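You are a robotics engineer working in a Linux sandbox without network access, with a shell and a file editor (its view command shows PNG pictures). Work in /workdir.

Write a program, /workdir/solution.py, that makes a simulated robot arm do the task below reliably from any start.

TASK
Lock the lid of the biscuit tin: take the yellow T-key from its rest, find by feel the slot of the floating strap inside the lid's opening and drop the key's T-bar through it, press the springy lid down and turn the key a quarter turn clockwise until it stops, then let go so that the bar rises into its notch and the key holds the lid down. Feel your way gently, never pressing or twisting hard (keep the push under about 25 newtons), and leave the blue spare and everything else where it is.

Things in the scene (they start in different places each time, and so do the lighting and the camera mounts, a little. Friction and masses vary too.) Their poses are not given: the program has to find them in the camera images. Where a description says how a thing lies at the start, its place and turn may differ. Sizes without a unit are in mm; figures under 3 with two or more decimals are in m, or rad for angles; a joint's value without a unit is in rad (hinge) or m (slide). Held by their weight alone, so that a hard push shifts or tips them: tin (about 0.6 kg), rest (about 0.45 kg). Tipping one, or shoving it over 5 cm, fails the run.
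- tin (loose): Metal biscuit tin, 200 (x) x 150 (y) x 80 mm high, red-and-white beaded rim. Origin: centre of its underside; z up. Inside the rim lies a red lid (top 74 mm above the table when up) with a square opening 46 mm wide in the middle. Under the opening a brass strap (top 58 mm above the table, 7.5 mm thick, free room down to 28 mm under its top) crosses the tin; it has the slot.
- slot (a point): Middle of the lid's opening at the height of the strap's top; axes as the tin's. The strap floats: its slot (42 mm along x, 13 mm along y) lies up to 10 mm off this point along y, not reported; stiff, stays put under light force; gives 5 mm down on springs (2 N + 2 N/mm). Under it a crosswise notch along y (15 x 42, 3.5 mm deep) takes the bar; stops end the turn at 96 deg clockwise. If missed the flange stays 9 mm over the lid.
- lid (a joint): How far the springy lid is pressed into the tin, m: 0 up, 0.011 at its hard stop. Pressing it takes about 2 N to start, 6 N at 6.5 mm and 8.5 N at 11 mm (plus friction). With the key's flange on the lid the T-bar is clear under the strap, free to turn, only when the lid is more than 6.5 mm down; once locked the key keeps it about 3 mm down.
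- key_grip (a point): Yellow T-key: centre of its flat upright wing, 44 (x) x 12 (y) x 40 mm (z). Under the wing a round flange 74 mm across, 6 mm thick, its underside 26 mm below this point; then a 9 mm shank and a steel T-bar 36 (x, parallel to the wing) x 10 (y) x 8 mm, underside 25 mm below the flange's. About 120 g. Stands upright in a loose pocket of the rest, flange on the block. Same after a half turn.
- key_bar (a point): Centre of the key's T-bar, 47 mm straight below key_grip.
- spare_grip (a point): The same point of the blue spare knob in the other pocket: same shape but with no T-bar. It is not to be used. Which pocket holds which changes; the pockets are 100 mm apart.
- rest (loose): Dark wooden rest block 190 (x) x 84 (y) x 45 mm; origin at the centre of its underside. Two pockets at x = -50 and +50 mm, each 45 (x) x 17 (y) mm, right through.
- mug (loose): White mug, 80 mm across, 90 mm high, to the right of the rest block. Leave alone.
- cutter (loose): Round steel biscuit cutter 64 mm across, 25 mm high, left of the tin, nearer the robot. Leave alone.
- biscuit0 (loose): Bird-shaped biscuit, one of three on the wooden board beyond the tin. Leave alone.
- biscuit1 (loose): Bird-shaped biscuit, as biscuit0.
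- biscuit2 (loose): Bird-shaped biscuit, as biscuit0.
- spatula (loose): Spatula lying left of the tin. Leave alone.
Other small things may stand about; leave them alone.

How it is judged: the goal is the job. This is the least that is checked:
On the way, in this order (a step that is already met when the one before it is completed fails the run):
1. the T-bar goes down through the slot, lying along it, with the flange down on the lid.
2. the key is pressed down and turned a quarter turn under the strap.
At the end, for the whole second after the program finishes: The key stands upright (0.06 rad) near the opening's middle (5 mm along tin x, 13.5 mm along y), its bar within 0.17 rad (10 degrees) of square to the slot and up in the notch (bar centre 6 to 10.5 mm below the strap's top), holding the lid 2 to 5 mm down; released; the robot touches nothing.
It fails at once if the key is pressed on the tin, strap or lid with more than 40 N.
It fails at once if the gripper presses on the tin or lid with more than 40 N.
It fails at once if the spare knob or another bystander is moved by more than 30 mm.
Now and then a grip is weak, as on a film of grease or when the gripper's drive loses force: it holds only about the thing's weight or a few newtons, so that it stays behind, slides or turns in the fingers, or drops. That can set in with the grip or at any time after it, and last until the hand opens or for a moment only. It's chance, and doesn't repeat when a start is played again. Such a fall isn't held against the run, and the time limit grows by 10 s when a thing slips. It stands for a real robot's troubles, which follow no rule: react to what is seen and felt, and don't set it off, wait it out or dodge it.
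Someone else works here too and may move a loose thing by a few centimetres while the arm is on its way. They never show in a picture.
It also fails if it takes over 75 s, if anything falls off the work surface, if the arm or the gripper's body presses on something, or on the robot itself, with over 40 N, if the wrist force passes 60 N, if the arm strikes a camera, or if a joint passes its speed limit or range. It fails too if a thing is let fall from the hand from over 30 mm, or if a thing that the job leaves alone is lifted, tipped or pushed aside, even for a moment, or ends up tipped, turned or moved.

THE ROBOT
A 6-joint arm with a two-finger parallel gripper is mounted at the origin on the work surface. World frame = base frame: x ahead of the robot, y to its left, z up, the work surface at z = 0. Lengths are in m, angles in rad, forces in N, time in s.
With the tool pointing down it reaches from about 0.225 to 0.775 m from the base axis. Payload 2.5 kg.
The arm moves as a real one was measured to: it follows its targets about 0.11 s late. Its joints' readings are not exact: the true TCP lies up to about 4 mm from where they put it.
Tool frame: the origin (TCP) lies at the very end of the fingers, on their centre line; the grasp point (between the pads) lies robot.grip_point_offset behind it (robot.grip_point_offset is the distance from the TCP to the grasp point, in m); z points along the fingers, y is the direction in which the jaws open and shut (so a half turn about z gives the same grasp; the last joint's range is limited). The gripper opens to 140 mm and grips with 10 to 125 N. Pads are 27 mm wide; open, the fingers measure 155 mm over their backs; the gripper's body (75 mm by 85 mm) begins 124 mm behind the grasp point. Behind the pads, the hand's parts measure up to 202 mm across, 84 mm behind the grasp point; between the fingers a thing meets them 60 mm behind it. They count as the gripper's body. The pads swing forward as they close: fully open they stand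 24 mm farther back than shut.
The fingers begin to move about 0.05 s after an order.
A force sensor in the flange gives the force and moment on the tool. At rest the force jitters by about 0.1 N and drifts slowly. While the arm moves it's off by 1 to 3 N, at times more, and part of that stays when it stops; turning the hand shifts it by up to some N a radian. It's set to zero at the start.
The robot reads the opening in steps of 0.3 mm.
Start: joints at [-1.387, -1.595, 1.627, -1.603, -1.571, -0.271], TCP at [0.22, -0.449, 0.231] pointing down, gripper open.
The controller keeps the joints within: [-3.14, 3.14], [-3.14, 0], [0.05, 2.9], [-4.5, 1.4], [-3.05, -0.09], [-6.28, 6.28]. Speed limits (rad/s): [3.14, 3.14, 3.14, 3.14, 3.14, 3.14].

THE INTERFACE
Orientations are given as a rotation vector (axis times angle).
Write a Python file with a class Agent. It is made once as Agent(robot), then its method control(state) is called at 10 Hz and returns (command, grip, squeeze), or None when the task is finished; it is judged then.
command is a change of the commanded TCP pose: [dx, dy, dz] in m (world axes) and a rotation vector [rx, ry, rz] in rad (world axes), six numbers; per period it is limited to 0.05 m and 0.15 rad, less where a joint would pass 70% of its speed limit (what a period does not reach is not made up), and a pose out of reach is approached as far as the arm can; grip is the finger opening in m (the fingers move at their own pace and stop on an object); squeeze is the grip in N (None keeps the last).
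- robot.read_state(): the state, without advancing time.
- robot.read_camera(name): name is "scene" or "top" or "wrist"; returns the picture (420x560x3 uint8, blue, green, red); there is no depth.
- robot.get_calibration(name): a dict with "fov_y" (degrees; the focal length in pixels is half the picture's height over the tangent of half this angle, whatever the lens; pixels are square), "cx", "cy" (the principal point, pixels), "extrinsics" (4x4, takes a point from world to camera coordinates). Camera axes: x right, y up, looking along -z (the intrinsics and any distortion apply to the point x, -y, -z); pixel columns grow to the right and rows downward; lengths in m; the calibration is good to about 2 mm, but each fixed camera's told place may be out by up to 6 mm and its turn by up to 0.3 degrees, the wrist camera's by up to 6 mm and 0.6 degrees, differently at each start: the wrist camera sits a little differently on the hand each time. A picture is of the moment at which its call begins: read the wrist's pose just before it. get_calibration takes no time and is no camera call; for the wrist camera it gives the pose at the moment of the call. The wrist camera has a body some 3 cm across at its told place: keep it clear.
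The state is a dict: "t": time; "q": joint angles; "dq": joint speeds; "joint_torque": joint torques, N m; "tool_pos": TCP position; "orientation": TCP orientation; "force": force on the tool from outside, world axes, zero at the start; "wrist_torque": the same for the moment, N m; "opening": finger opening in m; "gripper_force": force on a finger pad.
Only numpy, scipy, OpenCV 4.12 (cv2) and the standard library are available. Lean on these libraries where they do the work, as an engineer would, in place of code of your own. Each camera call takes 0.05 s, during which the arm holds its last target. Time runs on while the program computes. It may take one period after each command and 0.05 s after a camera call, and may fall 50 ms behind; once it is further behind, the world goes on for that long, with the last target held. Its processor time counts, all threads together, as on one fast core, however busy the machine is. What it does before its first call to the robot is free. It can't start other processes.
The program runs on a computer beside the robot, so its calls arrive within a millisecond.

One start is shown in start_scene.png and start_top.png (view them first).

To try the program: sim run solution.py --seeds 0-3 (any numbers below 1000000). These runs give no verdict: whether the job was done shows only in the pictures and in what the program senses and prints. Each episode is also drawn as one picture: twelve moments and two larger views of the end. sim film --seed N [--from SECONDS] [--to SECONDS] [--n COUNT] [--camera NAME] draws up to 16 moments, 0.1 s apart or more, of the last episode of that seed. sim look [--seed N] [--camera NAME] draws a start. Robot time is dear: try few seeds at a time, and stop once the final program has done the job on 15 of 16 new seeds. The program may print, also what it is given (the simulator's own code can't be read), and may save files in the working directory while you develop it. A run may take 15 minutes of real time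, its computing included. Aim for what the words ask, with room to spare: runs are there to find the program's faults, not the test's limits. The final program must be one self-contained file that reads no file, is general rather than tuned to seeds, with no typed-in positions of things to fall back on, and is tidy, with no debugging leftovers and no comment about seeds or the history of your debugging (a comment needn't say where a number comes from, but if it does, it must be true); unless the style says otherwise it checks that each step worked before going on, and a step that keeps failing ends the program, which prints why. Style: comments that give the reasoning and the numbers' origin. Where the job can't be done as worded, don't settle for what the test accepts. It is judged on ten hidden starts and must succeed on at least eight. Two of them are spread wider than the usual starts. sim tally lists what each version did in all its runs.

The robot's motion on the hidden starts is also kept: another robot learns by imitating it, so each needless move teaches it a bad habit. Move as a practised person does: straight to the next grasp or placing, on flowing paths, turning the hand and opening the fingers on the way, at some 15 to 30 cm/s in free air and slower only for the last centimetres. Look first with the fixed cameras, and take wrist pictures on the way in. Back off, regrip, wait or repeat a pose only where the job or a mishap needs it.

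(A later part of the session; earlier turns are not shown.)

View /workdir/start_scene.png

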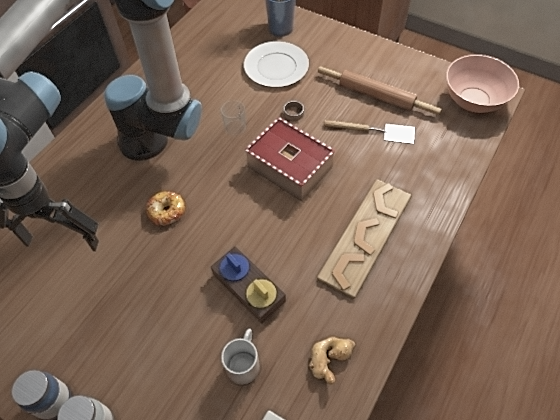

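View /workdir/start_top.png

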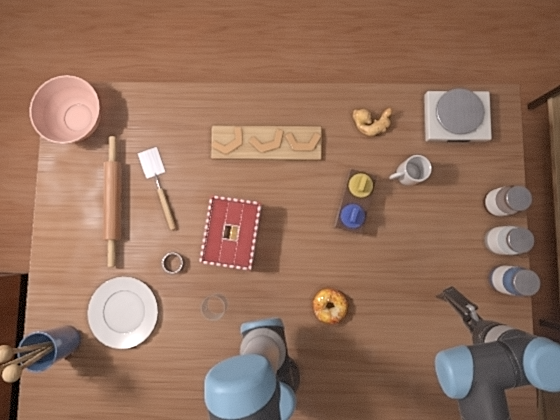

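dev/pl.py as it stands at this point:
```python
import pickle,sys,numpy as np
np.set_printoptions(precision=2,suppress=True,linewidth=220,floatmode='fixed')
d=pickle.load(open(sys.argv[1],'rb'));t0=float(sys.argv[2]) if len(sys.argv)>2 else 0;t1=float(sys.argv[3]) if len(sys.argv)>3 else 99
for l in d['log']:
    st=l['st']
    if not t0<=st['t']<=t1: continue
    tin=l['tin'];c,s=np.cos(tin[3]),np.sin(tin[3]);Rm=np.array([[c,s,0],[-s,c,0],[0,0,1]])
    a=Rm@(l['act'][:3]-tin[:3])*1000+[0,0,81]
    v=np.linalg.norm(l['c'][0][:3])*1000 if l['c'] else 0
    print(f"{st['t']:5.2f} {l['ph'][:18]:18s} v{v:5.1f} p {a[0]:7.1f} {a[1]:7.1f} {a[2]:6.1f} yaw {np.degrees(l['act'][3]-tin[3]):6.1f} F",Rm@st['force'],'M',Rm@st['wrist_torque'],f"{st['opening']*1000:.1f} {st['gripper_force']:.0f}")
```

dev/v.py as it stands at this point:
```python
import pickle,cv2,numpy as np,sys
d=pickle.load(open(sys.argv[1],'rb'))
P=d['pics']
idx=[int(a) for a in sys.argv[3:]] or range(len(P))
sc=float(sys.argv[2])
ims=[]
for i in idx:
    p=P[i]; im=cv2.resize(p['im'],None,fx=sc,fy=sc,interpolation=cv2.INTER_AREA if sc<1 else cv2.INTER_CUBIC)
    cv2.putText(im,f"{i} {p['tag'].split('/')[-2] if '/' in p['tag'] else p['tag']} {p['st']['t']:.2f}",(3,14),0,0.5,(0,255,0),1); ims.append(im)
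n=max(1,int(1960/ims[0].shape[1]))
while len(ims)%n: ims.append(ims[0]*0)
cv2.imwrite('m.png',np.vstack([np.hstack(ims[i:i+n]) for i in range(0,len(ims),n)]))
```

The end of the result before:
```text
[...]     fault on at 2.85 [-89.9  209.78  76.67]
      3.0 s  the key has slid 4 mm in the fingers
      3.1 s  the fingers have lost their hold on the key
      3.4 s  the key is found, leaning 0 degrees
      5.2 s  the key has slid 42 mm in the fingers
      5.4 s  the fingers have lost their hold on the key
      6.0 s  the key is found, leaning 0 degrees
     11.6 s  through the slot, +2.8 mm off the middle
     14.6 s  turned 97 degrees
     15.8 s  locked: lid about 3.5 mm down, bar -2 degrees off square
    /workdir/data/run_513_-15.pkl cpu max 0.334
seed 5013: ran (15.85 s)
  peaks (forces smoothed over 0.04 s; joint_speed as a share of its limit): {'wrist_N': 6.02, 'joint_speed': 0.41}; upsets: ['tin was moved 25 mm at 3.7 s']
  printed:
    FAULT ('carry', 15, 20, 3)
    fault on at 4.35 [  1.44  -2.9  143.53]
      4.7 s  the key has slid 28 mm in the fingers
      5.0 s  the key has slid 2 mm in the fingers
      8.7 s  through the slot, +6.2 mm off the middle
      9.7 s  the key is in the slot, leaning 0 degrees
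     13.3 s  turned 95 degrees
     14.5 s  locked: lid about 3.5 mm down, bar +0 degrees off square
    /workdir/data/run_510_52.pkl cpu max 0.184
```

```bash
cd /workdir; python3 dev/pl.py data/run_513_-15.pkl 2.6 6.1 | cut -c1-140; python3 dev/v.py data/run_513_-15.pkl 0.58 $(seq 4 15)
```

View /workdir/m.png

```text
 2.65 attempt/lift       v  7.2 p   -90.4   209.9   67.5 yaw -333.0 F [ 1.61 -3.62  4.13] M [-0.14 -0.27 -0.00] 10.5 50
 2.75 attempt/lift       v 14.4 p   -90.0   209.8   68.6 yaw -333.0 F [ 1.24 -4.28 -1.76] M [-0.14 -0.07 -0.00] 10.5 50
 2.85 attempt/lift       v 21.6 p   -89.9   209.8   75.7 yaw -333.0 F [ 1.32 -4.46 -2.59] M [-0.13 -0.06 -0.00] 10.5 50
 2.95 attempt/carry      v 21.7 p   -90.5   209.5   86.5 yaw   27.0 F [ 2.44 -4.20 -0.44] M [-0.13 -0.07 -0.00] 10.5 50
 3.10 attempt/find_key/l v  4.3 p   -90.2   208.3  109.4 yaw   26.5 F [ 1.82 -3.57 -1.31] M [-0.04 -0.04  0.00] 2.4 0
 3.20 attempt/find_key/l v  0.0 p   -88.5   203.6  123.6 yaw   25.3 F [ 1.17 -5.30  1.21] M [-0.16 -0.03 -0.00] 9.8 0
 3.30 attempt/find_key/l v  0.0 p   -86.6   200.0  127.1 yaw   25.0 F [ 2.45 -4.75 -0.65] M [-0.20 -0.10 -0.00] 34.9 0
 3.40 attempt/reach      v  7.6 p   -85.5   199.4  130.9 yaw   25.0 F [ 1.23 -4.34  0.21] M [-0.13 -0.05 -0.00] 49.8 0
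 3.60 attempt/reach      v  4.8 p   -86.1   200.7  130.5 yaw   25.3 F [ 1.41 -5.96  0.34] M [-0.25 -0.08  0.01] 49.8 0
 3.70 attempt/reach      v  9.1 p   -88.0   205.5  128.5 yaw   26.1 F [ 1.32 -4.30 -0.39] M [-0.11 -0.06 -0.01] 49.8 0
 3.80 attempt/reach      v 16.4 p   -89.6   209.2  125.1 yaw   26.4 F [ 1.55 -3.91  0.25] M [-0.07 -0.03 -0.00] 49.8 0
 3.95 attempt/reach      v 13.1 p   -90.1   210.1  114.8 yaw   26.3 F [ 1.65 -3.45  0.90] M [-0.13 -0.02 -0.01] 49.8 0
 4.05 attempt/reach      v  9.2 p   -89.9   210.1  101.5 yaw   25.7 F [ 0.89 -4.09 -0.75] M [-0.12 -0.06 -0.01] 49.8 0
 4.15 attempt/reach      v  6.4 p   -89.6   210.1   88.8 yaw   25.6 F [ 1.34 -5.10 -0.25] M [-0.14 -0.05 -0.00] 49.8 0
 4.25 attempt/reach      v  4.5 p   -89.6   210.1   79.5 yaw   25.5 F [ 2.51 -4.04 -0.46] M [-0.15 -0.07 -0.02] 49.8 0
 4.35 attempt/grip       v  0.5 p   -89.6   210.1   72.8 yaw   25.5 F [ 0.79 -4.52 -1.33] M [-0.15 -0.05 -0.00] 49.8 0
 4.45 attempt/grip       v  0.0 p   -89.5   210.1   68.7 yaw   25.5 F [ 1.18 -4.83 -0.79] M [-0.14 -0.04  0.01] 40.0 0
 4.55 attempt/grip       v  0.0 p   -89.6   210.1   67.5 yaw   25.5 F [ 1.52 -4.49 -0.41] M [-0.15 -0.04  0.01] 15.3 0
 4.65 attempt/lift       v  7.2 p   -89.8   210.1   67.6 yaw   25.5 F [ 1.85 -4.09  3.06] M [-0.20 -0.24 -0.00] 10.5 50
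 4.75 attempt/lift       v 14.4 p   -89.4   210.1   68.7 yaw   25.5 F [ 1.00 -4.90 -2.63] M [-0.15 -0.08 -0.00] 10.5 50
 4.85 attempt/lift       v 21.6 p   -89.3   210.0   75.8 yaw   25.5 F [ 2.00 -4.65 -4.38] M [-0.12 -0.08 -0.01] 11.5 20
 5.00 attempt/carry      v 20.8 p   -89.4   210.0   92.0 yaw   25.5 F [ 2.89 -3.85 -3.09] M [-0.13 -0.10 -0.02] 11.5 14
 5.15 attempt/carry      v 28.8 p   -88.5   209.0   70.3 yaw   25.0 F [ 2.06 -3.88 -1.57] M [-0.04 -0.05 -0.01] 8.5 0
 5.44 attempt/find_key/l v 11.7 p   -84.5   201.1   92.1 yaw   22.6 F [ 0.69 -3.06 -3.49] M [ 0.03  0.06 -0.00] 0.0 0
 5.54 attempt/find_key/l v  5.6 p   -80.9   191.0  108.0 yaw   19.9 F [ 1.12 -3.33  0.81] M [-0.10 -0.04 -0.00] 9.8 0
 5.64 attempt/find_key/l v  7.2 p   -76.4   181.2  112.2 yaw   18.3 F [ 1.28 -4.25  0.15] M [-0.19 -0.14 -0.00] 34.9 0
 5.74 attempt/find_key/l v  7.0 p   -73.6   176.0  113.9 yaw   18.3 F [ 2.29 -5.13 -1.00] M [-0.20 -0.16 -0.00] 49.8 0
 5.84 attempt/find_key/l v  0.6 p   -73.3   175.0  119.8 yaw   19.3 F [ 1.40 -3.63 -0.38] M [-0.14 -0.08  0.00] 49.8 0
 5.94 attempt/find_key/l v  0.0 p   -73.5   174.9  125.5 yaw   19.5 F [ 0.92 -3.96  0.16] M [-0.13 -0.05  0.00] 49.8 0
 6.04 attempt/reach      v 10.2 p   -73.3   174.8  169.8 yaw   19.6 F [ 1.13 -4.19 -0.37] M [-0.13 -0.06  0.00] 49.8 0
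```

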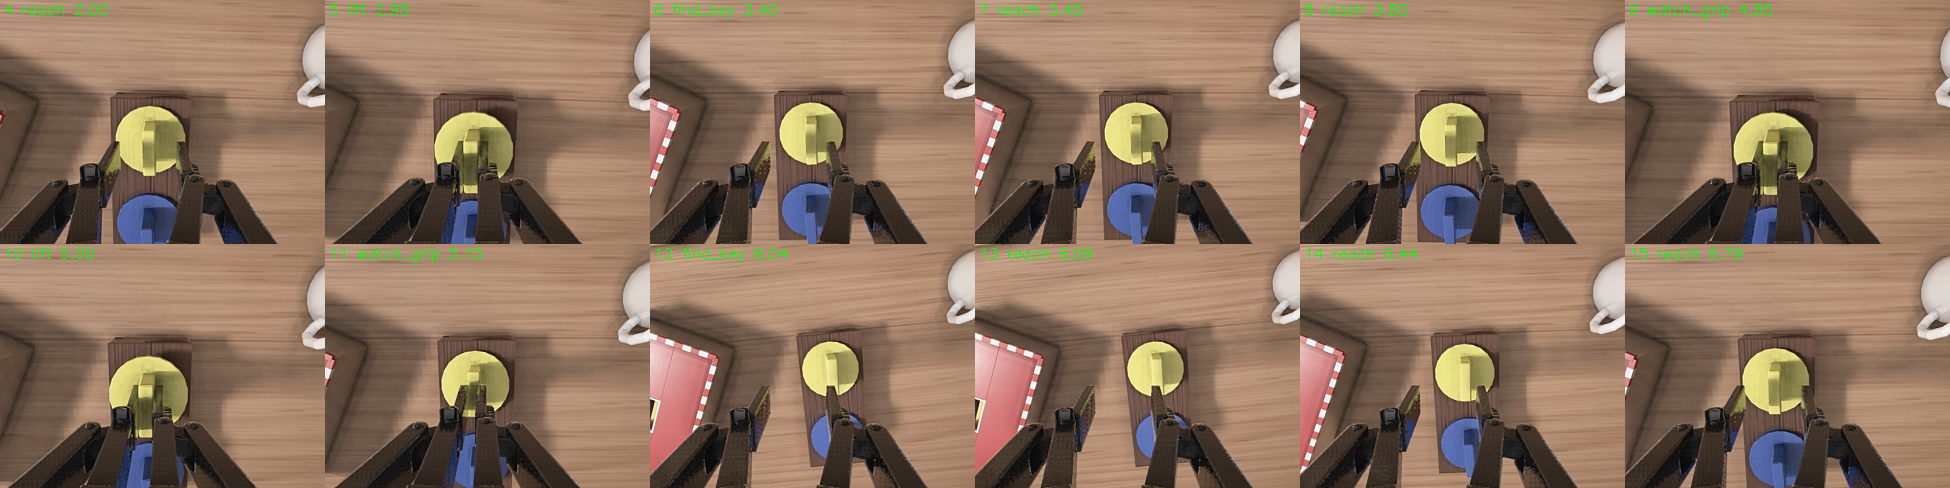

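```bash
cd /workdir && md5sum solution.py && wc -l solution.py && awk 'length>120' solution.py | wc -l && cat solution.py | head -520
```

```bash
cd /workdir && sed -n '521,1000p' solution.py
```

```text
eb36c4f10daf2ce2033e0263e1c9461b  solution.py
945 solution.py
0
"""Lock the biscuit tin's lid with the yellow T-key.

A fixed camera finds key and tin roughly. On the way in, the wrist camera (calibrated on the
gripper's own pads) measures both to under a millimetre. The slot is found by feel: the bar lands
at one end of the strap's play and slides across under a light push until the strap springs up
around it. The key is then pressed down, turned until the stop is felt, and eased up into the notch.

A pose is (x, y, z, yaw, pitch, roll). All motion is planned for the key's frame (origin at
key_grip), and the hand follows from how the key sits in it. So turns go about the key's own axis,
and a key that has slid in the fingers needs no more than a new in-hand pose.
"""
import itertools
from collections import deque, namedtuple

import cv2
import numpy as np
from scipy.ndimage import map_coordinates
from scipy.optimize import least_squares
from scipy.spatial import cKDTree
from scipy.spatial.transform import Rotation

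cv2.setNumThreads(1)        # the processor time of all threads counts, so more would gain nothing

MM = 0.001
DEG = np.pi / 180

# ------------------------------------------------------------------------------------- geometry

# From the task description: heights over the table, and the key's parts below key_grip.
LID_Z, STRAP_Z, REST_Z = 74 * MM, 58 * MM, 45 * MM
FLANGE_TOP, FLANGE_UNDER, BAR_UNDER = 20 * MM, 26 * MM, 51 * MM
SLOT_PLAY = 10 * MM
WING = np.array(list(itertools.product((-22, 22), (-6, 6), (-20, 20)))) * MM
# The flange is 74 mm across; the pictures show it faceted, a little less on average.
FLANGE = np.array([(36.8 * MM * np.cos(a), 36.8 * MM * np.sin(a), -z)
                   for a in np.arange(48) * np.pi / 24 for z in (FLANGE_TOP, FLANGE_UNDER)])

# Centres of the rim's white beads in the tin's frame, measured from wrist pictures. The long
# sides start with white and end with red, so a half turn does not map the beads onto themselves.
BEAD_Z = 82 * MM
BEADS = np.array([(x, y, 0) for x in (-100, 100) for y in range(-60, 61, 20)]
                 + [(x, y, 0) for y in (-75, 75) for x in range(-95, 86, 20)]) * MM
ON_SHORT_SIDE = np.arange(len(BEADS)) < 14

# Outline of one fully open pad as the wrist camera sees it (tool frame; the other pad is its mirror
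# image). The 140 mm opening and 27 mm width are given; the rest was measured from wrist pictures.
PAD = np.array([(13.5, 76.6, -72), (13.5, 76.6, -27), (13.5, 70, -27),
                (-13.5, 70, -27), (-13.5, 70, -67)]) * MM

# Heights of key_grip over the table.
ON_REST = REST_Z + FLANGE_UNDER
ON_STRAP = STRAP_Z + BAR_UNDER              # the bar has missed the slot
ON_LID = LID_Z + FLANGE_UNDER               # the bar is through, the lid still up
PRESSED = ON_LID - 9.2 * MM                 # less the arm's give, midway between 6.5 (bar clear) and 11 (stop)
EASED = ON_LID - 4.5 * MM                   # the bar 2 mm into the notch, 1.5 mm short of its roof
OVER_LID = LID_Z + BAR_UNDER + 10 * MM
CRUISE = BEAD_Z + BAR_UNDER + 20 * MM       # the bar clears the rim by 20 mm, the spare by 10

FLIP = np.diag([1.0, -1.0, -1.0, 1.0])      # tool frame <-> "hand" frame, whose z points up


def matrix(pose):
    T = np.eye(4)
    T[:3, :3] = Rotation.from_euler("ZYX", pose[3:]).as_matrix()
    T[:3, 3] = pose[:3]
    return T


def pose_of(T, near_yaw=0.0):
    pose = np.r_[T[:3, 3], Rotation.from_matrix(T[:3, :3]).as_euler("ZYX")]
    pose[3] = nearest(pose[3], near_yaw)
    return pose


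def nearest(angle, to, period=2 * np.pi):
    """The angle plus as many periods as bring it nearest to `to`."""
    return to + (angle - to + period / 2) % period - period / 2


def apply(T, points):
    return points @ T[:3, :3].T + T[:3, 3]


def unit(vectors):
    return vectors / np.linalg.norm(vectors, axis=-1, keepdims=True)


def tilt(pose):
    return np.arccos(np.cos(pose[4]) * np.cos(pose[5]))


def spread(length, angle):
    """How far a fit may stray from its guess, the same along and about every axis."""
    return np.array([length] * 3 + [angle] * 3)


# --------------------------------------------------------------------------------------- vision

Patch = namedtuple("Patch", "centre long short yaw area contour")

# Hue bands (OpenCV's 0-180). The lighting moves the key's hue between about 19 and 27 and the wood's
# lies just below, so several bands are cut and a patch is then chosen by its size.
HUES = {"yellow": [(low, 40) for low in (23, 21, 19, 17, 15)],
        "red": [(168, high) for high in (182, 184, 186)],
        "blue": [(104, 126)]}


class View:
    """A picture and the pinhole camera that took it; `camera` takes camera to world points."""

    def __init__(self, image, calibration, camera):
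        self.image, self.camera, self.inverse = image, camera, np.linalg.inv(camera)
        self.focal = image.shape[0] / 2 / np.tan(calibration["fov_y"] * DEG / 2)
        self.centre = np.array([calibration["cx"], calibration["cy"]])

    def project(self, points):
        p = apply(self.inverse, points)
        return self.centre + self.focal * p[:, :2] * (1, -1) / -p[:, 2:]

    def on_plane(self, pixels, z):
        """World x, y of the pixels if they lie at height z."""
        p = (pixels - self.centre) * (1, -1) / self.focal
        rays = np.c_[p, -np.ones(len(p))] @ self.camera[:3, :3].T
        return self.camera[:2, 3] + rays[:, :2] * (z - self.camera[2, 3]) / rays[:, 2:]

    def inside(self, pixels, margin):
        return np.all((pixels > margin) & (pixels < np.array(self.image.shape[1::-1]) - margin), axis=1)

    def patches(self, colour, z):
        """Patches of a colour, measured as if they lay flat at height z."""
        hue, saturation, value = cv2.split(cv2.cvtColor(cv2.GaussianBlur(self.image, (3, 3), 0), cv2.COLOR_BGR2HSV))
        vivid, found = (saturation > 80) & (value > 40), []
        for low, high in HUES[colour]:
            mask = vivid & ((hue.astype(np.int16) - low) % 180 <= high - low)
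            for contour in cv2.findContours(mask.astype(np.uint8), cv2.RETR_EXTERNAL, cv2.CHAIN_APPROX_SIMPLE)[0]:
                if len(contour) > 7 and cv2.contourArea(contour) > 100:
                    outline = self.on_plane(contour[:, 0], z).astype(np.float32)
                    centre, (a, b), angle = cv2.minAreaRect(outline)
                    found.append(Patch(np.array(centre), max(a, b), min(a, b), (angle + 90 * (b > a)) * DEG,
                                       cv2.contourArea(outline), contour))
        return found

    def knobs(self, colour, z):
        """Solid patches the size of the key or the spare, however it lies (a flange has 4300 mm2)."""
        return [p for p in self.patches(colour, z)
                if 55 * MM < p.long < 100 * MM and p.area > max(1500 * MM ** 2, 0.5 * p.long * p.short)]

    def key_near(self, place, z, radius):
        """The fullest patch of the yellow knob that lies nearest to `place`, or None."""
        knobs = self.knobs("yellow", z)
        first = min(knobs, key=lambda p: np.linalg.norm(p.centre - place), default=None)
        if first is None or np.linalg.norm(first.centre - place) > radius:
            return None
        return max((p for p in knobs if np.linalg.norm(p.centre - first.centre) < 15 * MM),
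                   key=lambda p: p.area * cv2.contourArea(p.contour) / cv2.contourArea(cv2.convexHull(p.contour)))


def rough_tin(view):
    """Pose of the rim from the red patch that is most like the tin's 200 x 150 mm, or None."""
    def misfit(p):
        return abs(p.long - 0.200) + abs(p.short - 0.150)

    lid = min(view.patches("red", LID_Z), key=misfit, default=None)
    return None if lid is None or misfit(lid) > 35 * MM else np.r_[lid.centre, BEAD_Z, lid.yaw, 0, 0]


def rough_key(view):
    """Pose of the key, or None. It is the yellow knob 100 mm from a blue one, and their line is its x."""
    z = ON_REST - 15 * MM
    pairs = [(key, spare) for spare in view.knobs("blue", z) for key in view.knobs("yellow", z)
             if abs(np.linalg.norm(key.centre - spare.centre) - 0.100) < 20 * MM]
    if not pairs:
        return None
    key, spare = min(pairs, key=lambda pair: abs(pair[0].area - 4000 * MM ** 2))
    return np.r_[key.centre, ON_REST, np.arctan2(*(spare.centre - key.centre)[::-1]), 0, 0]


def sample(image, pixels):
    return map_coordinates(image, [pixels[..., 1], pixels[..., 0]], order=1, mode="nearest")


def find_edges(image, pixels, normals, reach):
    """Offset along each normal of the steepest fall in `image` within `reach` pixels, and its size."""
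    offsets = np.arange(-reach - 1, reach + 1.1, 0.5)
    profile = sample(image, pixels[:, None] + offsets[:, None] * normals[:, None])
    fall = profile[:, :-4] - profile[:, 4:]
    rows, best = np.arange(len(fall)), fall[:, 1:-1].argmax(axis=1) + 1
    before, peak, after = fall[rows, best - 1], fall[rows, best], fall[rows, best + 1]
    vertex = (after - before) / (2 * np.maximum(2 * peak - before - after, 1e-3))
    return offsets[best + 2] + 0.5 * np.clip(vertex, -1, 1), peak


def robust_fit(residuals, start, guess, sigma, pixel_scale):
    """Pose by least squares with a Cauchy loss on the pixels, held to `guess` (sigma 0: not at all free)."""
    free = sigma > 0

    def full(x):
        pose = start.copy()
        pose[free] += x * sigma[free]
        return pose

    def cost(x):
        pose = full(x)
        r = residuals(pose) / pixel_scale
        return np.r_[np.sign(r) * np.sqrt(np.log1p(r * r)), (pose - guess)[free] / sigma[free]]

    return full(least_squares(cost, np.zeros(free.sum()), method="lm", xtol=1e-3, ftol=1e-3).x)


def calibrate_mount(view):
    """True pose of the wrist camera in the tool frame, and the share of the pads' outline it explains.

    The told pose, which `view` has, is out by up to 6 mm: more than the slot's 3 mm of room.
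    """
    darkness = -view.image[..., 2].astype(np.float32)
    along = np.linspace(0.2, 0.8, 8)[:, None, None]
    grid = np.mgrid[-24:25, -24:25].reshape(2, -1).T        # 6 mm and 0.6 degrees make some 20 pixels
    points, normals, pixels = [], [], []
    for side in (-1, 1):
        corners = PAD * (1, side, 1)
        outline = view.project(corners)
        normal = unit(np.diff(outline, axis=0)[:, ::-1] * (1, -1))
        normal *= np.sign(np.sum(normal * (outline[1:] - outline.mean(axis=0)), axis=1, keepdims=True))
        points.append((corners[:-1] + along * np.diff(corners, axis=0)).reshape(-1, 3))
        normals.append(np.tile(normal, (len(along), 1)))
        moved = view.project(points[-1]) + grid[:, None]
        contrast = sample(darkness, moved - 1.5 * normals[-1]) - sample(darkness, moved + 1.5 * normals[-1])
        pixels.append(moved[np.clip(contrast, 0, 50).sum(axis=1).argmax()])
    points, normals, pixels = np.vstack(points), np.vstack(normals), np.vstack(pixels)
    error = np.zeros(6)
    for reach, pixel_scale in ((3, 6.0), (3, 1.0), (2, 1.0)):
        offset, contrast = find_edges(darkness, pixels, normals, reach)
        edges, seen = pixels + offset[:, None] * normals, contrast > 15

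        def residuals(e):
            return np.sum((view.project(apply(matrix(e), points)) - edges) * normals, axis=1)[seen]

        error = robust_fit(residuals, error, np.zeros(6), spread(3 * MM, 0.3 * DEG), pixel_scale)
        pixels = view.project(apply(matrix(error), points))
    return np.linalg.inv(matrix(error)) @ view.camera, np.sum(np.abs(residuals(error)) < 1.5) / len(points)


def match_beads(view, white, guess):
    """The ways of laying the rim on the spots of the mask `white`: (pose, bead indices, their pixels)."""
    _, _, stats, centres = cv2.connectedComponentsWithStats(white)
    size = stats[:, 4] * ((view.camera[2, 3] - BEAD_Z) / view.focal / MM) ** 2      # a bead shows about 60 mm2
    spots = view.on_plane(centres, guess[2])
    likely = ((size > 25) & (size < 150) & (stats[:, 4] > 0.4 * stats[:, 2] * stats[:, 3])
              & view.inside(centres, 10) & (np.linalg.norm(spots - guess[:2], axis=1) < 0.2))
    centres, spots = centres[likely], spots[likely]
    steps = np.diff(spots[cKDTree(spots).query_pairs(22 * MM, output_type="ndarray")], axis=1)[:, 0]
    steps = steps[np.linalg.norm(steps, axis=1) > 18 * MM]
    if len(steps) < 6:
        return
    # Neighbouring beads give the yaw up to quarter turns; every pairing of a spot with a bead then
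    # votes for a centre.
    along = np.median(nearest(np.arctan2(steps[:, 1], steps[:, 0]), guess[3], np.pi / 2))
    for yaw in (along, along + np.pi):
        votes = (spots[:, None] - apply(matrix([0, 0, 0, yaw, 0, 0]), BEADS)[:, :2]).reshape(-1, 2)
        counts = cKDTree(votes).query_ball_point(votes, 4 * MM, return_length=True)
        agree = np.flatnonzero(np.linalg.norm(votes - votes[counts.argmax()], axis=1) < 4 * MM)
        spot, bead = np.divmod(agree, len(BEADS))
        yield np.r_[votes[agree].mean(axis=0), guess[2], yaw, 0, 0], bead, centres[spot]


def track_tin(view, guess):
    """Pose of the rim from its white beads, or None if too few are seen."""
    blue, green, red = cv2.split(view.image)
    least, most = cv2.min(cv2.min(blue, green), red), cv2.max(cv2.max(blue, green), red)
    options = []
    for level in (180, 130, 215):       # beads in shadow need a low level, those beside glare a high one
        white = ((least > 0.82 * most) & (least > level)).astype(np.uint8)
        # The tin's inner wall can shine as a thin line that would join the beads.
        options += match_beads(view, cv2.morphologyEx(white, cv2.MORPH_OPEN, np.ones((5, 5), np.uint8)), guess)
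    pose, bead, pixels = max(options, key=lambda option: len(option[1]), default=(None, [], None))
    # The beads repeat every 20 mm, so a short and a long side must both be seen.
    if min(ON_SHORT_SIDE[bead].sum(), (~ON_SHORT_SIDE[bead]).sum()) < 4:
        return None

    def residuals(p):
        return (view.project(apply(matrix(p), BEADS[bead])) - pixels).ravel()

    # The tin is level; a little tilt is allowed to absorb the camera's.
    pose = robust_fit(residuals, pose, pose, np.array([10 * MM] * 3 + [5 * DEG, 0.5 * DEG, 0.5 * DEG]), 0.7)
    if np.median(np.abs(residuals(pose))) > 0.8:
        return None
    return np.r_[pose[:3], nearest(pose[3], guess[3], np.pi), 0, 0]


def key_outline(view, pose):
    """Points (key frame) on the silhouette of flange and wing, with their outward image normals."""
    T, hulls = matrix(pose), []
    for part in (FLANGE, WING):
        pixels = view.project(apply(T, part))
        order = cv2.convexHull(pixels.astype(np.float32), returnPoints=False)[:, 0]
        side = np.roll(pixels[order], -1, axis=0) - pixels[order]
        hulls.append((part[order], pixels[order], unit(side[:, ::-1] * (1, -1))))
    points, normals = [], []
    for (corners, _, normal), (_, other, other_normal) in zip(hulls, hulls[::-1]):
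        side = np.roll(corners, -1, axis=0) - corners
        counts = np.maximum(1, np.linalg.norm(side, axis=1) // (2.4 * MM)).astype(int)
        index = np.repeat(np.arange(len(side)), counts)
        p = corners[index] + side[index] * np.concatenate([(np.arange(n) + 0.5) / n for n in counts])[:, None]
        outside = np.sum((view.project(apply(T, p))[:, None] - other) * other_normal, axis=2).max(axis=1) > 1
        points.append(p[outside])
        normals.append(normal[index][outside])
    return np.vstack(points), np.vstack(normals)


def fit_key(view, guess, sigma):
    """Key pose whose silhouette lies on the yellow edges, and the share of the silhouette that does."""
    image, pose = view.image.astype(np.float32), guess
    yellowness, green = image @ np.float32([-1, 2, -1]), image[..., 1]      # about 0 on wood and fingers
    for reach in (10, 4, 3):
        points, normals = key_outline(view, pose)
        pixels = view.project(apply(matrix(pose), points))
        offset, contrast = find_edges(yellowness, pixels, normals, reach)
        edges, seen = pixels + offset[:, None] * normals, (contrast > 10) & view.inside(pixels, 3)
        # Colour is blurred in these pictures and brightness is sharp, so finish on the brightness.
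        (down, fall), (up, rise) = (find_edges(g, edges, normals, 1.5) for g in (green, -green))
        edges += (np.where(fall > rise, down, up) * (np.maximum(fall, rise) > 25))[:, None] * normals
        # Where the flange's side is in shadow the edge found is its upper one: allow either.
        upper = np.maximum(points, (-1, -1, -FLANGE_TOP))

        def residuals(p):
            T = matrix(p)
            a, b = (np.sum((view.project(apply(T, q)) - edges) * normals, axis=1)[seen] for q in (points, upper))
            return np.where(np.abs(a) < np.abs(b), a, b)

        pose = robust_fit(residuals, pose, guess, sigma, reach / 4)
    return pose, np.sum(np.abs(residuals(pose)) < 1) / len(points)


def fit_wing(view, pose, span):
    """The pose spun about the key's axis, by up to `span`, onto the shading along the wing's long edges.

    The round flange says nothing about this angle. Also returns how clearly the edges show.
    """
    green = cv2.GaussianBlur(view.image[..., 1].astype(np.float32), (3, 3), 0)
    edges = np.array([(x, y, z) for y in (-6, 6) for z in (-20, 20) for x in np.linspace(-19, 19, 16)]) * MM
    options, scores = [matrix(pose) @ matrix([0, 0, 0, a, 0, 0]) for a in np.arange(-span, span, 1.5 * DEG)], []
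    for T in options:
        pixels = view.project(apply(T, edges)).reshape(4, 16, 2)
        normal = unit((pixels[:, -1:] - pixels[:, :1])[..., ::-1] * (1, -1))
        across = sample(green, pixels + np.arange(-3, 4)[:, None, None, None] * normal)
        # The median along an edge ignores whatever crosses only part of it.
        scores.append(np.abs(np.median(across[2:] - across[:-2], axis=2)).max(axis=0).sum())
    best = np.argmax(np.convolve(scores, [1, 2, 1], "same"))
    return pose_of(options[best], pose[3]), scores[best]


def search_key(view, patch):
    """Pose of a key that may lie any way, and the share of its silhouette that fits."""
    def moments(mask):
        m = cv2.moments(mask, binaryImage=True)
        return np.array([m["m10"], m["m01"]]) / max(m["m00"], 1), m["m00"]

    def silhouette(pose):
        mask = np.zeros_like(seen)
        for part in (FLANGE, WING):
            pixels = view.project(apply(matrix(pose), part)) - corner
            cv2.fillConvexPoly(mask, cv2.convexHull((pixels * 16).astype(np.int32)), 1, shift=4)
        return mask

    corner = patch.contour[:, 0].mean(axis=0).astype(np.int32) - 120
    seen = cv2.fillPoly(np.zeros((240, 240), np.uint8), [patch.contour - corner], 1)
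    centre, area = moments(seen)
    # On a flat surface the key rests on the flange's rim and on the bar's side (38 degrees), the bar's
    # end (53) or the wing (128); caught in the pocket or the opening, or on an edge, it leans less.
    leans = [(0, 0), (0, 14), (0, 26), (0, 38), (0, 52), (53, 0), (0, 128)]
    options = []
    for (pitch, roll), yaw in itertools.product(leans, range(0, 360, 15)):
        pose = np.r_[patch.centre, ON_REST, np.array([yaw, pitch, roll]) * DEG]
        for _ in range(2):          # match the patch's centroid by the place and its size by the distance
            drawn, size = moments(silhouette(pose))
            pose[:2] += np.diff(view.on_plane(corner + np.array([drawn, centre]), pose[2]), axis=0)[0]
            pose[:3] += (pose[:3] - view.camera[:3, 3]) * (np.sqrt(size / area) - 1)
        options.append((cv2.countNonZero(silhouette(pose) ^ seen), pose))
    # The flange looks alike leaning towards the camera or away, so refine several distinct leans and
    # let the wing's edges decide.
    axes, fits = [], []
    for _, pose in sorted(options, key=lambda option: option[0]):
        axis = matrix(pose)[:3, 2]
        if len(axes) < 7 and all(axis @ other < np.cos(20 * DEG) for other in axes):
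            axes.append(axis)
            pose = fit_wing(view, fit_key(view, pose, spread(10 * MM, 10 * DEG))[0], 90 * DEG)[0]
            pose, share = fit_key(view, pose, spread(5 * MM, 4 * DEG))
            fits.append((*fit_wing(view, pose, 12 * DEG), share))
    clearest = max(edges for _, edges, share in fits) + 1
    # It falls bar first and seldom tumbles right over, so lying on the wing must fit clearly better.
    pose, _, share = max(fits, key=lambda fit: fit[2] + 0.4 * fit[1] / clearest - 0.25 * (tilt(fit[0]) > 90 * DEG))
    return pose, share


# --------------------------------------------------------------------------------------- motion

PERIOD = 0.1
SPEED, ACCELERATION = 0.30, 0.6             # m/s, m/s2
TURN_SPEED, TURN_ACCELERATION = 1.3, 3.0    # rad/s, rad/s2: under the 0.15 rad allowed per period
SQUEEZE = 50.0                              # N: ample for a 1.2 N key, a 7.5 N push and a 0.1 N m twist
FINGER_GAP = 3.5 * MM                       # fingertips over the flange: all that a weak grip can slide up
TRIES = 6                                   # a try takes about 10 s
DEADLINE = 73.0                             # s, of the 75 allowed


class Mishap(Exception):
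    """A step did not work; the text says what was seen or felt."""


def braking_speed(distance, acceleration):
    """The speed from which steps of one period can still stop within `distance`."""
    half = acceleration * PERIOD / 2
    return min(np.sqrt(2 * acceleration * distance + half ** 2) - half, distance / PERIOD)


def plan_grasp(key, heading):
    """The key's pose in the hand, the width gripped and the hand's yaw, for a hand kept near upright.

    The wing is taken by its flat sides, or by its ends if the key has fallen over sideways.
    """
    K = matrix(key)
    by_ends = abs(K[2, 1]) > max(abs(K[2, 0]), np.sin(18 * DEG))
    jaw = K[:3, 0 if by_ends else 1]
    up = unit(np.array([0, 0, 1]) - jaw * jaw[2])
    ahead, lean = np.cross(jaw, up), np.arccos(min(1.0, up @ K[:3, 2]))
    # The camera sits ahead of the fingers. Put it where the key leans, so that it looks at the
    # flange's top; with an upright key put it towards `heading`.
    towards = K[:3, 2] if lean > 10 * DEG else np.array([np.cos(heading), np.sin(heading), 0])
    ahead *= np.sign(ahead @ towards)
    hand = np.eye(4)
    hand[:3, :3] = np.c_[ahead, np.cross(up, ahead), up]
    # A leaning flange comes nearer to one corner of the 27 mm wide pads.
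    hand[:3, 3] = apply(K, np.array([0, 0, FINGER_GAP + 13.5 * MM * np.sin(lean) - FLANGE_TOP]))
    return pose_of(np.linalg.inv(hand) @ K), (44 if by_ends else 12) * MM, np.arctan2(ahead[1], ahead[0])


class Agent:
    """Each step of the job is a generator that yields one command per period."""

    def __init__(self, robot):
        self.robot = robot
        self.state = robot.read_state()
        self.forces = deque([self.state["force"]], maxlen=6)
        self.lens = robot.get_calibration("wrist")
        self.told_mount = np.linalg.inv(self.lens["extrinsics"] @ self.hand() @ FLIP)
        self.mount, self.mount_share = self.told_mount, 0.0
        self.held = np.zeros(6)             # the key's pose in the hand, planned or measured
        self.pose = pose_of(self.hand())    # the commanded pose of the key's frame
        self.velocity = np.zeros(6)
        self.jaws = self.state["opening"]
        self.width = 0.0                    # of the wing, the way it is gripped
        self.last_look = self.state         # when the key in the fingers was last checked by sight
        self.key = self.tin = None          # as last seen
        self.holding = self.slid = False    # the key is in the fingers; it has slid since it was gripped
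        self.through = False                # its bar is through the slot
        self.zero = 0.0                     # the vertical force with the key hanging free
        self.steps = self.job()

    def control(self, state):
        self.state = state
        self.forces.append(state["force"])
        if state["t"] > DEADLINE:
            self.say("stopping: out of time")
            return None
        return next(self.steps, None)

    def say(self, text):
        print(f"{self.state['t']:5.1f} s  {text}")

    # ---------------------------------------------------------------------------------- feeling

    def hand(self):
        T = np.eye(4)
        T[:3, :3] = Rotation.from_rotvec(self.state["orientation"]).as_matrix()
        T[:3, 3] = self.state["tool_pos"]
        return T @ FLIP

    def hand_yaw(self):
        """The yaw of a hand that points down, counted through whole turns as the last joint is."""
        return self.state["q"][0] - self.state["q"][5]

    def actual(self):
        """Where the key's frame is now; the arm runs about a period behind its command."""
        return pose_of(self.hand() @ matrix(self.held), self.pose[3])

    def push(self):
        return self.state["force"][2] - self.zero

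    def jolt(self):
        """The force's jump from the last few readings. In free motion it stays under about 4 N."""
        return np.linalg.norm(self.forces[-1] - np.median(self.forces, axis=0))

    # ---------------------------------------------------------------------------------- looking

    def fixed_view(self, name):
        calibration = self.robot.get_calibration(name)
        return View(self.robot.read_camera(name), calibration, np.linalg.inv(calibration["extrinsics"]))

    def wrist_view(self):
        self.state = self.robot.read_state()
        return View(self.robot.read_camera("wrist"), self.lens, self.hand() @ FLIP @ self.mount)

    def see_pads(self):
        mount, share = calibrate_mount(View(self.robot.read_camera("wrist"), self.lens, self.told_mount))
        if share > max(self.mount_share, 0.35):
            self.mount, self.mount_share = mount, share

    def see_tin(self, view):
        tin = track_tin(view, self.tin)
        if tin is not None:
            self.tin = tin
        return tin is not None

    def see_key(self, view, least_share=0.55):
        """Update the pose of the key where it lies; someone may have moved it since the last look."""
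        guess, upright = self.key.copy(), tilt(self.key) == 0
        if upright:
            patch = view.key_near(guess[:2], guess[2] - 18 * MM, 90 * MM)
            if patch and np.linalg.norm(patch.centre - guess[:2]) > 5 * MM:
                guess[:2] = patch.centre
```

```text
        key, share = fit_key(view, guess, np.r_[10 * MM, 10 * MM, 3 * MM, [0 if upright else 2 * DEG] * 3])
        if share >= least_share:
            self.key = fit_wing(view, key, (25 if upright else 9) * DEG)[0]
        return share >= least_share

    def see_held(self, view, refine=False):
        """Whether the key has slid or swung in the fingers; if so its pose in the hand is updated.

        With `refine` its height there is taken over anyway: against the red lid that is good to 0.5 mm.
        """
        self.last_look = self.state
        view = View(view.image, self.lens, FLIP @ self.mount)
        held, share = fit_key(view, self.held, spread(3 * MM, 1.5 * DEG))
        if share < 0.62:        # the fingers hide only a quarter of the outline, so it has moved far
            for down, swing in ((0, 0), (10, 0), (20, 0), (-10, 0), (5, -15), (5, 15)):
                guess = pose_of(matrix([0, 0, -down * MM, 0, swing * DEG, 0]) @ matrix(self.held), self.held[3])
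                other, other_share = fit_key(view, guess, spread(5 * MM, 5 * DEG))
                if other_share > share + 0.08:
                    held, share = other, other_share
        # A firmly held key measures up to about 2 mm low, 1.5 mm aside and 2 degrees askew.
        shift, swing = held[:3] - self.held[:3], pose_of(matrix(held) @ np.linalg.inv(matrix(self.held)))[4:]
        swing[np.abs(swing) < 4 * DEG] = 0
        if share < 0.4 or (np.abs(shift[:2]).max() < 2.5 * MM and -3 * MM < shift[2] < 2 * MM and not swing.any()):
            if refine and share >= 0.62:
                self.set_held(self.held + (0, 0, shift[2], 0, 0, 0))
            return False
        if abs(shift[1]) < 2.5 * MM:        # the pads keep the wing's direction and, mostly, its middle
            held[1] = self.held[1]
        held[3:] = pose_of(matrix([0, 0, 0, 0, *swing]) @ matrix(self.held), self.held[3])[3:]
        self.set_held(held)
        self.slid = True
        self.say(f"the key has slid {np.linalg.norm(shift) / MM:.0f} mm in the fingers")
        return True

    def watch_grip(self):
        """Check the grip by feel, and by sight as soon as it feels different or once it has slipped."""
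        if abs(self.state["opening"] - self.width + 2 * MM) > 4.5 * MM:     # the pads give 1 to 3 mm
            self.holding = False
            raise Mishap("the fingers have lost their hold on the key")
        # A key that slides towards the fingertips lets them close a little further.
        change = {name: abs(self.state[name] - self.last_look[name]) for name in ("opening", "gripper_force", "t")}
        unsure = (self.slid or self.state["gripper_force"] < 15) and not self.through
        if change["opening"] > 0.5 * MM or change["gripper_force"] > 12 or (unsure and change["t"] > 0.2):
            self.see_held(self.wrist_view())

    def survey(self):
        """Before moving: calibrate the wrist camera, and find tin and key to about a centimetre."""
        self.see_pads()
        for name in ("top", "scene"):
            if self.tin is None or self.key is None:
                view = self.fixed_view(name)
                self.tin = rough_tin(view) if self.tin is None else self.tin
                self.key = rough_key(view) if self.key is None else self.key
        if self.tin is None or self.key is None:
            raise Mishap(f"the fixed cameras do not show the {'tin' if self.tin is None else 'key'}")

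    # ----------------------------------------------------------------------------------- moving

    def set_held(self, held):
        """Change the key's pose in the hand, leaving the hand's own command as it is."""
        self.pose = pose_of(matrix(self.pose) @ np.linalg.inv(matrix(self.held)) @ matrix(held), self.pose[3])
        self.held = held

    def open_jaws(self):
        """Room on both sides of the wing, yet about as narrow as the flange, so that neighbours are safe."""
        return max(50 * MM, self.width + 24 * MM)

    def in_tin(self, y, height, turn=0.0):
        """Upright key pose over the tin's middle, `y` along the strap's play, turned clockwise by `turn`."""
        return np.r_[apply(matrix(self.tin), np.array([0, y, height - BEAD_Z])), self.tin[3] - turn, 0, 0]

    def tin_point(self, pose):
        """The pose's x and y in the tin's frame, and its height over the table."""
        return apply(np.linalg.inv(matrix(self.tin)), pose[:3]) + (0, 0, BEAD_Z)

    def command(self, pose):
        """The order that takes the commanded pose to `pose` in one period."""
        before, after = (matrix(p) @ np.linalg.inv(matrix(self.held)) for p in (self.pose, pose))
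        self.pose = pose
        turned = Rotation.from_matrix(after[:3, :3] @ before[:3, :3].T).as_rotvec()
        return np.r_[after[:3, 3] - before[:3, 3], turned], self.jaws, SQUEEZE

    def step(self, goal, vertical=SPEED, turn=TURN_SPEED):
        """One period towards the goal, with limited acceleration, so the goal may change on the way."""
        for axes, limit, acceleration in ((slice(0, 2), SPEED, ACCELERATION), (slice(2, 3), vertical, ACCELERATION),
                                          (slice(3, 6), turn, TURN_ACCELERATION)):
            error = (goal - self.pose)[axes]
            distance = np.linalg.norm(error) + 1e-12
            change = error / distance * min(limit, braking_speed(distance, acceleration)) - self.velocity[axes]
            # The 1.2 leaves some braking in reserve for a goal that comes nearer.
            self.velocity[axes] += change * min(1, 1.2 * acceleration * PERIOD / (np.linalg.norm(change) + 1e-12))
        return self.command(self.pose + self.velocity * PERIOD)

    def swoop(self, goal, floor, arrival, wary):
        """One period of an arc down onto the goal that stays above `floor` until it is lined up."""
        distance, angle = np.linalg.norm((goal - self.pose)[:2]), np.linalg.norm((goal - self.pose)[3:])
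        time_left = max(distance / SPEED + min(np.sqrt(distance / 2 / ACCELERATION), SPEED / 2 / ACCELERATION),
                        angle / TURN_SPEED) + PERIOD
        vertical = min(0.2, arrival + (0.7 if wary else 3) * abs(self.pose[2] - goal[2]))   # slow at the end
        if distance > 4 * MM or angle > 3 * DEG:
            if self.pose[2] < floor - 5 * MM and distance > 10 * MM:
                goal = np.r_[self.pose[:2], floor, self.pose[3:]]
            else:
                vertical = min(vertical, max(self.pose[2] - floor, 0) / time_left)
        return self.step(goal, vertical, turn=np.clip(1.5 * angle / time_left, 0.25, TURN_SPEED))

    def reached(self, goal, tolerance=0.5 * MM):
        error = goal - self.pose
        return np.linalg.norm(error[:3]) < tolerance and np.linalg.norm(error[3:]) < 0.5 * DEG

    def move(self, goal, **speeds):
        while not self.reached(goal):
            yield self.step(goal, **speeds)

    def halt(self, back=0.0):
        """Send the arm back to where it is now, or `back` above that, undoing the step it lags behind."""
        self.velocity[:] = 0
        pose = self.actual() + (0, 0, back, 0, 0, 0)
        pose[3:] = self.pose[3:] + np.clip(pose[3:] - self.pose[3:], -0.08, 0.08)       # within a period's limit
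        yield self.command(pose)

    def guard(self, limit, what):
        """Recoil from an unexpected contact."""
        if self.jolt() > limit:
            yield from self.halt(back=4 * MM)
            raise Mishap(what)

    # ---------------------------------------------------------------------------------- the job

    def reach(self, wary):
        """Swoop onto the key, turning the hand, narrowing the jaws and looking at it on the way in."""
        # Of the two equal grasps take the one with little turning and the camera away from the base,
        # but not so far clockwise that the last joint would lack room for what is to come.
        heading = max((self.hand_yaw() + np.arctan2(self.key[1], self.key[0])) / 2, -45 * DEG)
        held, self.width, grasp_yaw = plan_grasp(self.key, heading)
        self.set_held(held)
        self.key[3] = nearest(self.key[3], self.pose[3] + nearest(grasp_yaw, heading) - self.hand_yaw())
        seen = False
        for tick in itertools.count():
            distance = np.linalg.norm((self.key - self.pose)[:2])
            if self.mount_share < 0.6 and distance > 0.15 and self.jaws > 0.139:
                if tick % 3 == 2:       # the pads stood against something dark: try a new background
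                    self.see_pads()
            else:
                self.jaws = self.open_jaws()
            if tick % 3 == 0 and distance < 0.10 and self.pose[2] > self.key[2] + (30 if wary else 12) * MM:
                # The pose of a key that has fallen is less sure, and must hold up in the last look.
                seen = self.see_key(self.wrist_view(), 0.62 if wary else 0.55) or (seen and not wary)
            if not seen and self.pose[2] < self.key[2] + 48 * MM and distance < 10 * MM:
                yield from self.halt()
                raise Mishap("the wrist camera does not show the key as expected")
            if self.reached(self.key, 1.5 * MM):
                return
            # 55 mm up, the fingertips pass over wing, spare, mug and rim.
            yield self.swoop(self.key, max(self.key[2], ON_REST) + 55 * MM, 0.02 if wary else 0.03, wary)
            yield from self.guard(7, "the hand met something on its way to the key")

    def grip(self):
        """Close on the wing, and check that the force builds up at the wing's width."""
        self.zero = np.median(self.forces, axis=0)[2]
        for _ in range(3):
            self.jaws = 0.0
            for _ in range(6):      # closing takes about 0.3 s
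                yield self.step(self.key)
                if self.state["gripper_force"] > 0.7 * SQUEEZE:
                    self.holding, self.slid, self.last_look = True, False, self.state
                    self.watch_grip()
                    return
            if self.state["opening"] < self.width - 6 * MM:
                raise Mishap("the fingers closed on nothing")
            self.say("the grip does not build up: gripping again")
            self.jaws = self.width + 15 * MM
            for _ in range(2):
                yield self.step(self.key)
        raise Mishap("the grip stays weak")

    def lift(self):
        """Draw the key straight up until it may move sideways, and check that it came along."""
        start, depth = self.pose.copy(), self.held[2]
        up = np.r_[start[:2], max(CRUISE, start[2] + 35 * MM), start[3:]]
        # The bar reaches 25 mm into its pocket, and it passes rim height within the first 2 cm sideways.
        while self.pose[2] < max(start[2], ON_REST) + 30 * MM and self.held[2] > depth - 4 * MM:
            yield self.step(up)
            self.watch_grip()
        self.see_held(self.wrist_view())
        if self.held[2] > depth - 4 * MM:
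            return
        # Rather than carry it on a failing grip, leave it in its place and grip anew. The hand is still
        # rising and may slip right off, so it must come to rest before it is sent down: shut fingers
        # would strike the wing's top. The key is let go a little early, as its seat does not give.
        self.velocity[:] = 0
        if self.actual()[2] > start[2] + 8 * MM:
            for _ in range(3):
                yield self.step(self.pose)
                self.watch_grip()
            self.see_held(self.wrist_view())
            while self.pose[2] > start[2] + 8 * MM and self.jolt() < 4:
                yield self.step(start, vertical=0.015)
                self.watch_grip()
            yield from self.halt()
        self.holding = False
        raise Mishap("the grip is too weak to carry the key")

    def carry(self):
        """Bring the bar into the opening, just above the near end of the slot's play."""
        self.tin[3] = nearest(self.tin[3], self.pose[3], np.pi)
        if self.hand_yaw() + self.tin[3] - self.pose[3] < -205 * DEG:   # the last joint ends at 360 degrees,
            self.tin[3] += np.pi                                        # and the turn may take 103 more
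        side, seen = np.copysign(1, self.tin_point(self.pose)[1]), False
        for tick in itertools.count(1):
            goal = self.in_tin(side * SLOT_PLAY, ON_STRAP + 4 * MM)
            distance = np.linalg.norm((goal - self.pose)[:2])
            if self.reached(goal, 2 * MM):
                return
            if distance > 45 * MM:      # not yet inside the rim
                turn = 1.5 * np.linalg.norm((goal - self.pose)[3:]) / (distance / SPEED + 0.2)
                yield self.step(np.r_[goal[:2], CRUISE, goal[3:]], turn=np.clip(turn, 0.25, TURN_SPEED))
            else:
                yield self.swoop(goal, goal[2] + OVER_LID - ON_STRAP - 4 * MM, 0.02, self.slid)
            yield from self.guard(4.5 if self.slid else 7, "the key met something on its way to the opening")
            self.watch_grip()
            if tick % 3 == 0 and distance < 0.20:
                view = self.wrist_view()
                self.see_held(view)
                seen = self.see_tin(view) or seen
            if not seen and distance < 10 * MM and self.pose[2] < OVER_LID - 4 * MM:
                tin = rough_tin(self.fixed_view("scene"))      # the arm now hides it from the top camera
                self.tin = self.tin if tin is None else tin
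                raise Mishap("the wrist camera does not show the tin where it was")

    def find_slot(self):
        """Lower the bar onto the strap and slide it across until the strap springs up around it.

        The strap pushes back with 2 N + 2 N/mm; 4.5 N is well above the sensor's noise and too little to
        drag the tin. The bar has 3 mm of room in the slot, and at 9 mm/s it stops about half way across.
        """
        side = np.copysign(1, self.tin_point(self.pose)[1])
        y, free = side * SLOT_PLAY, deque(list(self.forces)[-2:], maxlen=4)
        while True:
            height = self.tin_point(self.actual())[2]
            # The sensor's offset changes with every move, so it is taken just before the bar lands.
            if height > ON_STRAP + 1.5 * MM and abs(self.forces[-1][2] - np.median(free, axis=0)[2]) < 2:
                free.append(self.forces[-1])
            self.zero = np.median(free, axis=0)[2]
            goal = self.in_tin(y, ON_LID)
            if self.push() > 2.5:
                y -= side * 0.9 * MM
                goal = self.in_tin(y, ON_LID)
                # A quarter of the error per period (the spring has 0.5 mm/N) is steady despite the lag.
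                goal[2] = self.pose[2] + (self.push() - 4.5) * 0.12 * MM
            elif height < ON_STRAP - 6 * MM:        # lower than the strap can give, and no push
                view = self.wrist_view()
                self.see_tin(view)
                if not self.see_held(view, refine=True):
                    break
            if abs(y) > SLOT_PLAY + 4 * MM or self.push() > 15:
                yield from self.halt(back=2 * MM)
                raise Mishap("the bar did not drop through the slot")
            yield self.step(goal, vertical=0.013)
            self.watch_grip()
        self.through = True
        self.say(f"through the slot, {self.tin_point(self.pose)[1] / MM:+.1f} mm off the middle")

    def press(self):
        """Press the lid 9 mm down with the flange (about 7.5 N), checking the key's height by sight."""
        # Count the turn from the slot's direction, which a key gripped anew may already have left.
        self.tin[3] = nearest(self.tin[3], self.pose[3] + 60 * DEG, np.pi)
        y, turned = self.tin_point(self.pose)[1], self.tin[3] - self.pose[3]
        for _ in range(3):          # again only if the key has slid up in the fingers
            goal = self.in_tin(y, PRESSED, turned)
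            # The spring gives at most 8.5 N, so 13 N means the hard stop or something in the way.
            while not self.reached(goal) and self.push() < 13:
                yield self.step(goal, vertical=0.025)
            yield self.step(goal if self.push() < 13 else self.actual())
            view = self.wrist_view()
            self.see_tin(view)
            self.see_held(view)
            self.watch_grip()
            if self.tin_point(self.pose)[2] < PRESSED + 1.2 * MM and 3 < self.push() < 16:
                return
        self.holding = False
        raise Mishap(f"the lid does not go down as it should (push {self.push():.0f} N)")

    def turn(self):
        """Turn clockwise until the stop is felt.

        The flange rubs with under 0.1 N m and the tin starts to turn with the key at about 0.2 N m, so the
        last degrees before the stop at 96 are crept up on. There a rise of 0.05 N m ends the turn, or a
        sideways 1 N (0.25 N m at the wrist) if one end of the bar meets its stop first.
        """
        start, tin_yaw = self.pose.copy(), self.tin[3]
        goal = np.r_[start[:3], tin_yaw - 103 * DEG, start[4:]]
        moments, jam = deque([self.state["wrist_torque"]], maxlen=5), 0.17
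        unloaded = moments[0][2]
        while True:
            turned = tin_yaw - self.pose[3]
            yield self.step(goal, turn=min(TURN_SPEED, 6 * DEG + braking_speed(max(93 * DEG - turned, 0),
                                                                               TURN_ACCELERATION)))
            self.watch_grip()
            moment = self.state["wrist_torque"]
            rise = moment - np.median(moments, axis=0)
            moments.append(moment)
            at_stop = turned > 94.5 * DEG and (rise[2] > 0.05 or np.linalg.norm(rise[:2]) > 0.25)
            # Turning the hand shifts the reading by up to about 0.06 N m a radian.
            stiff = moment[2] - unloaded > jam + 0.06 * (start[3] - self.pose[3])
            if not (at_stop or stiff or self.reached(goal)):
                continue
            yield from self.halt()
            self.see_tin(self.wrist_view())
            turned, dragged = self.tin[3] - self.pose[3], abs(self.tin[3] - tin_yaw) > 1.5 * DEG
            if at_stop or turned > (88 if dragged else 94.5) * DEG:
                self.say(f"turned {turned / DEG:.0f} degrees")
                return
            jam += 0.1          # if the tin has stayed put, it was only more friction than usual
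            if dragged or jam > 0.5:
                self.holding = False
                raise Mishap(f"the key jams after {turned / DEG:.0f} degrees")

    def let_go(self, rise):
        """Open the fingers, coming to rest if the arm was moving, and draw them up by `rise`."""
        self.holding, self.jaws = False, self.open_jaws()
        if self.velocity[2] < -0.03:        # a key that has just dropped lies right under the fingertips
            yield from self.halt()
        self.velocity[2] = 0
        goal = self.pose + np.r_[self.velocity[:2] * np.linalg.norm(self.velocity[:2]) / 2 / ACCELERATION, 0, 0, 0, 0]
        for _ in range(10):
            yield self.step(goal)
            if self.state["opening"] > self.width + 6 * MM:
                break
        goal[2] += rise
        yield from self.move(goal, vertical=0.15)
        yield self.step(goal)

    def release(self):
        """Let the lid lift the bar into the notch, open the fingers, and check the lock by sight."""
        # At the stop the bar has under 1 mm of room in the notch; square to the slot it has 2.5 mm.
        goal = self.in_tin(self.tin_point(self.pose)[1], EASED, 90.5 * DEG)
        # A bar that misses the notch stops at 6.5 mm, and the push would turn into a pull on the tin.
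        while not self.reached(goal) and self.push() > -1.5:
            yield self.step(goal, vertical=0.014, turn=0.5)
        self.key = self.pose.copy()
        yield from self.let_go(60 * MM)
        view = self.wrist_view()
        self.see_tin(view)
        if not self.see_key(view):
            raise Mishap("the wrist camera does not show the key in the tin")
        depth = ON_LID - self.tin_point(self.key)[2]
        skew = nearest(self.tin[3] - self.key[3] - 90 * DEG, 0, np.pi)
        report = f"lid about {depth / MM:.1f} mm down, bar {skew / DEG:+.0f} degrees off square"
        # Locked is 3 mm down; a key in the slot gives 0 and one that has missed the notch 6.5.
        if not (1.5 * MM < depth < 5.2 * MM and abs(skew) < 8 * DEG):
            raise Mishap("not locked: " + report)
        self.say("locked: " + report)

    def find_key(self):
        """With the hand empty, find out where and how the key lies now."""
        if self.through and self.jaws == 0:
            self.key = np.r_[self.actual()[:4], 0, 0]
        if self.jaws == 0 or self.pose[2] < self.key[2] + 40 * MM:
            yield from self.let_go(max(0, self.key[2] + 60 * MM - self.pose[2]))
        for looks in range(3):
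            view = self.wrist_view()
            self.see_tin(view)
            if tilt(self.key) == 0 and self.see_key(view, least_share=0.85):     # it still stands where it did
                key = self.key
                break
            patch = view.key_near(self.pose[:2], ON_REST - 15 * MM, 0.15)
            if patch and looks and view.inside(patch.contour[:, 0], 5).all():
                key, share = search_key(view, patch)
                if share > 0.7:
                    break
            for name in ("scene", "top"):
                patch = patch or self.fixed_view(name).key_near(self.pose[:2], ON_REST - 15 * MM, 0.35)
            # Go over it, with the key a little ahead of the fingers so that they do not hide it.
            self.set_held(np.zeros(6))
            ahead = 35 * MM * np.array([np.cos(self.pose[3]), np.sin(self.pose[3])])
            goal = np.r_[patch.centre - ahead if patch else self.pose[:2], 0.16 + 0.01 * looks, self.pose[3], 0, 0]
            while not self.reached(goal):
                yield self.step(goal if self.pose[2] > 0.11 else np.r_[self.pose[:2], goal[2], self.pose[3:]])
            yield self.step(goal)
        else:
            raise Mishap("the key is not to be seen")
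        if tilt(key) < 7 * DEG:
            key[4:] = 0
        elif tilt(key) > 75 * DEG:
            raise Mishap("the key lies on its wing, where the fingers cannot reach it")
        x, y, height = self.tin_point(key)
        self.key = key
        self.through = tilt(key) == 0 and max(abs(x), abs(y)) < 20 * MM and abs(height - ON_LID + 3 * MM) < 7 * MM
        self.say(f"the key is {'in the slot' if self.through else 'found'}, leaning {tilt(key) / DEG:.0f} degrees")

    def attempt(self, again):
        """Do whatever is left of the job, from wherever the key is."""
        if again and not self.holding:
            yield from self.find_key()
        if not self.holding:
            yield from self.reach(wary=tilt(self.key) > 0)
            yield from self.grip()
        if not self.through:
            yield from self.lift()
            yield from self.carry()
            yield from self.find_slot()
        if tilt(self.held) > 8 * DEG or self.held[2] < FLANGE_TOP - FINGER_GAP - 8 * MM:
            # A key held askew or by its tip now stands in the slot, where it can be gripped well for the turn.
            yield from self.move(self.in_tin(self.tin_point(self.pose)[1], ON_LID - 1 * MM), vertical=0.025)
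            yield from self.find_key()
            yield from self.attempt(again=False)
        else:
            yield from self.press()
            yield from self.turn()
            yield from self.release()

    def job(self):
        try:
            self.survey()
        except Mishap as mishap:
            self.say(f"stopping: {mishap}")
            return
        for tries in range(TRIES):
            try:
                yield from self.attempt(again=tries > 0)
                return
            except Mishap as mishap:
                self.say(mishap)
        self.say("stopping: this keeps failing, and the lid is not locked")
```

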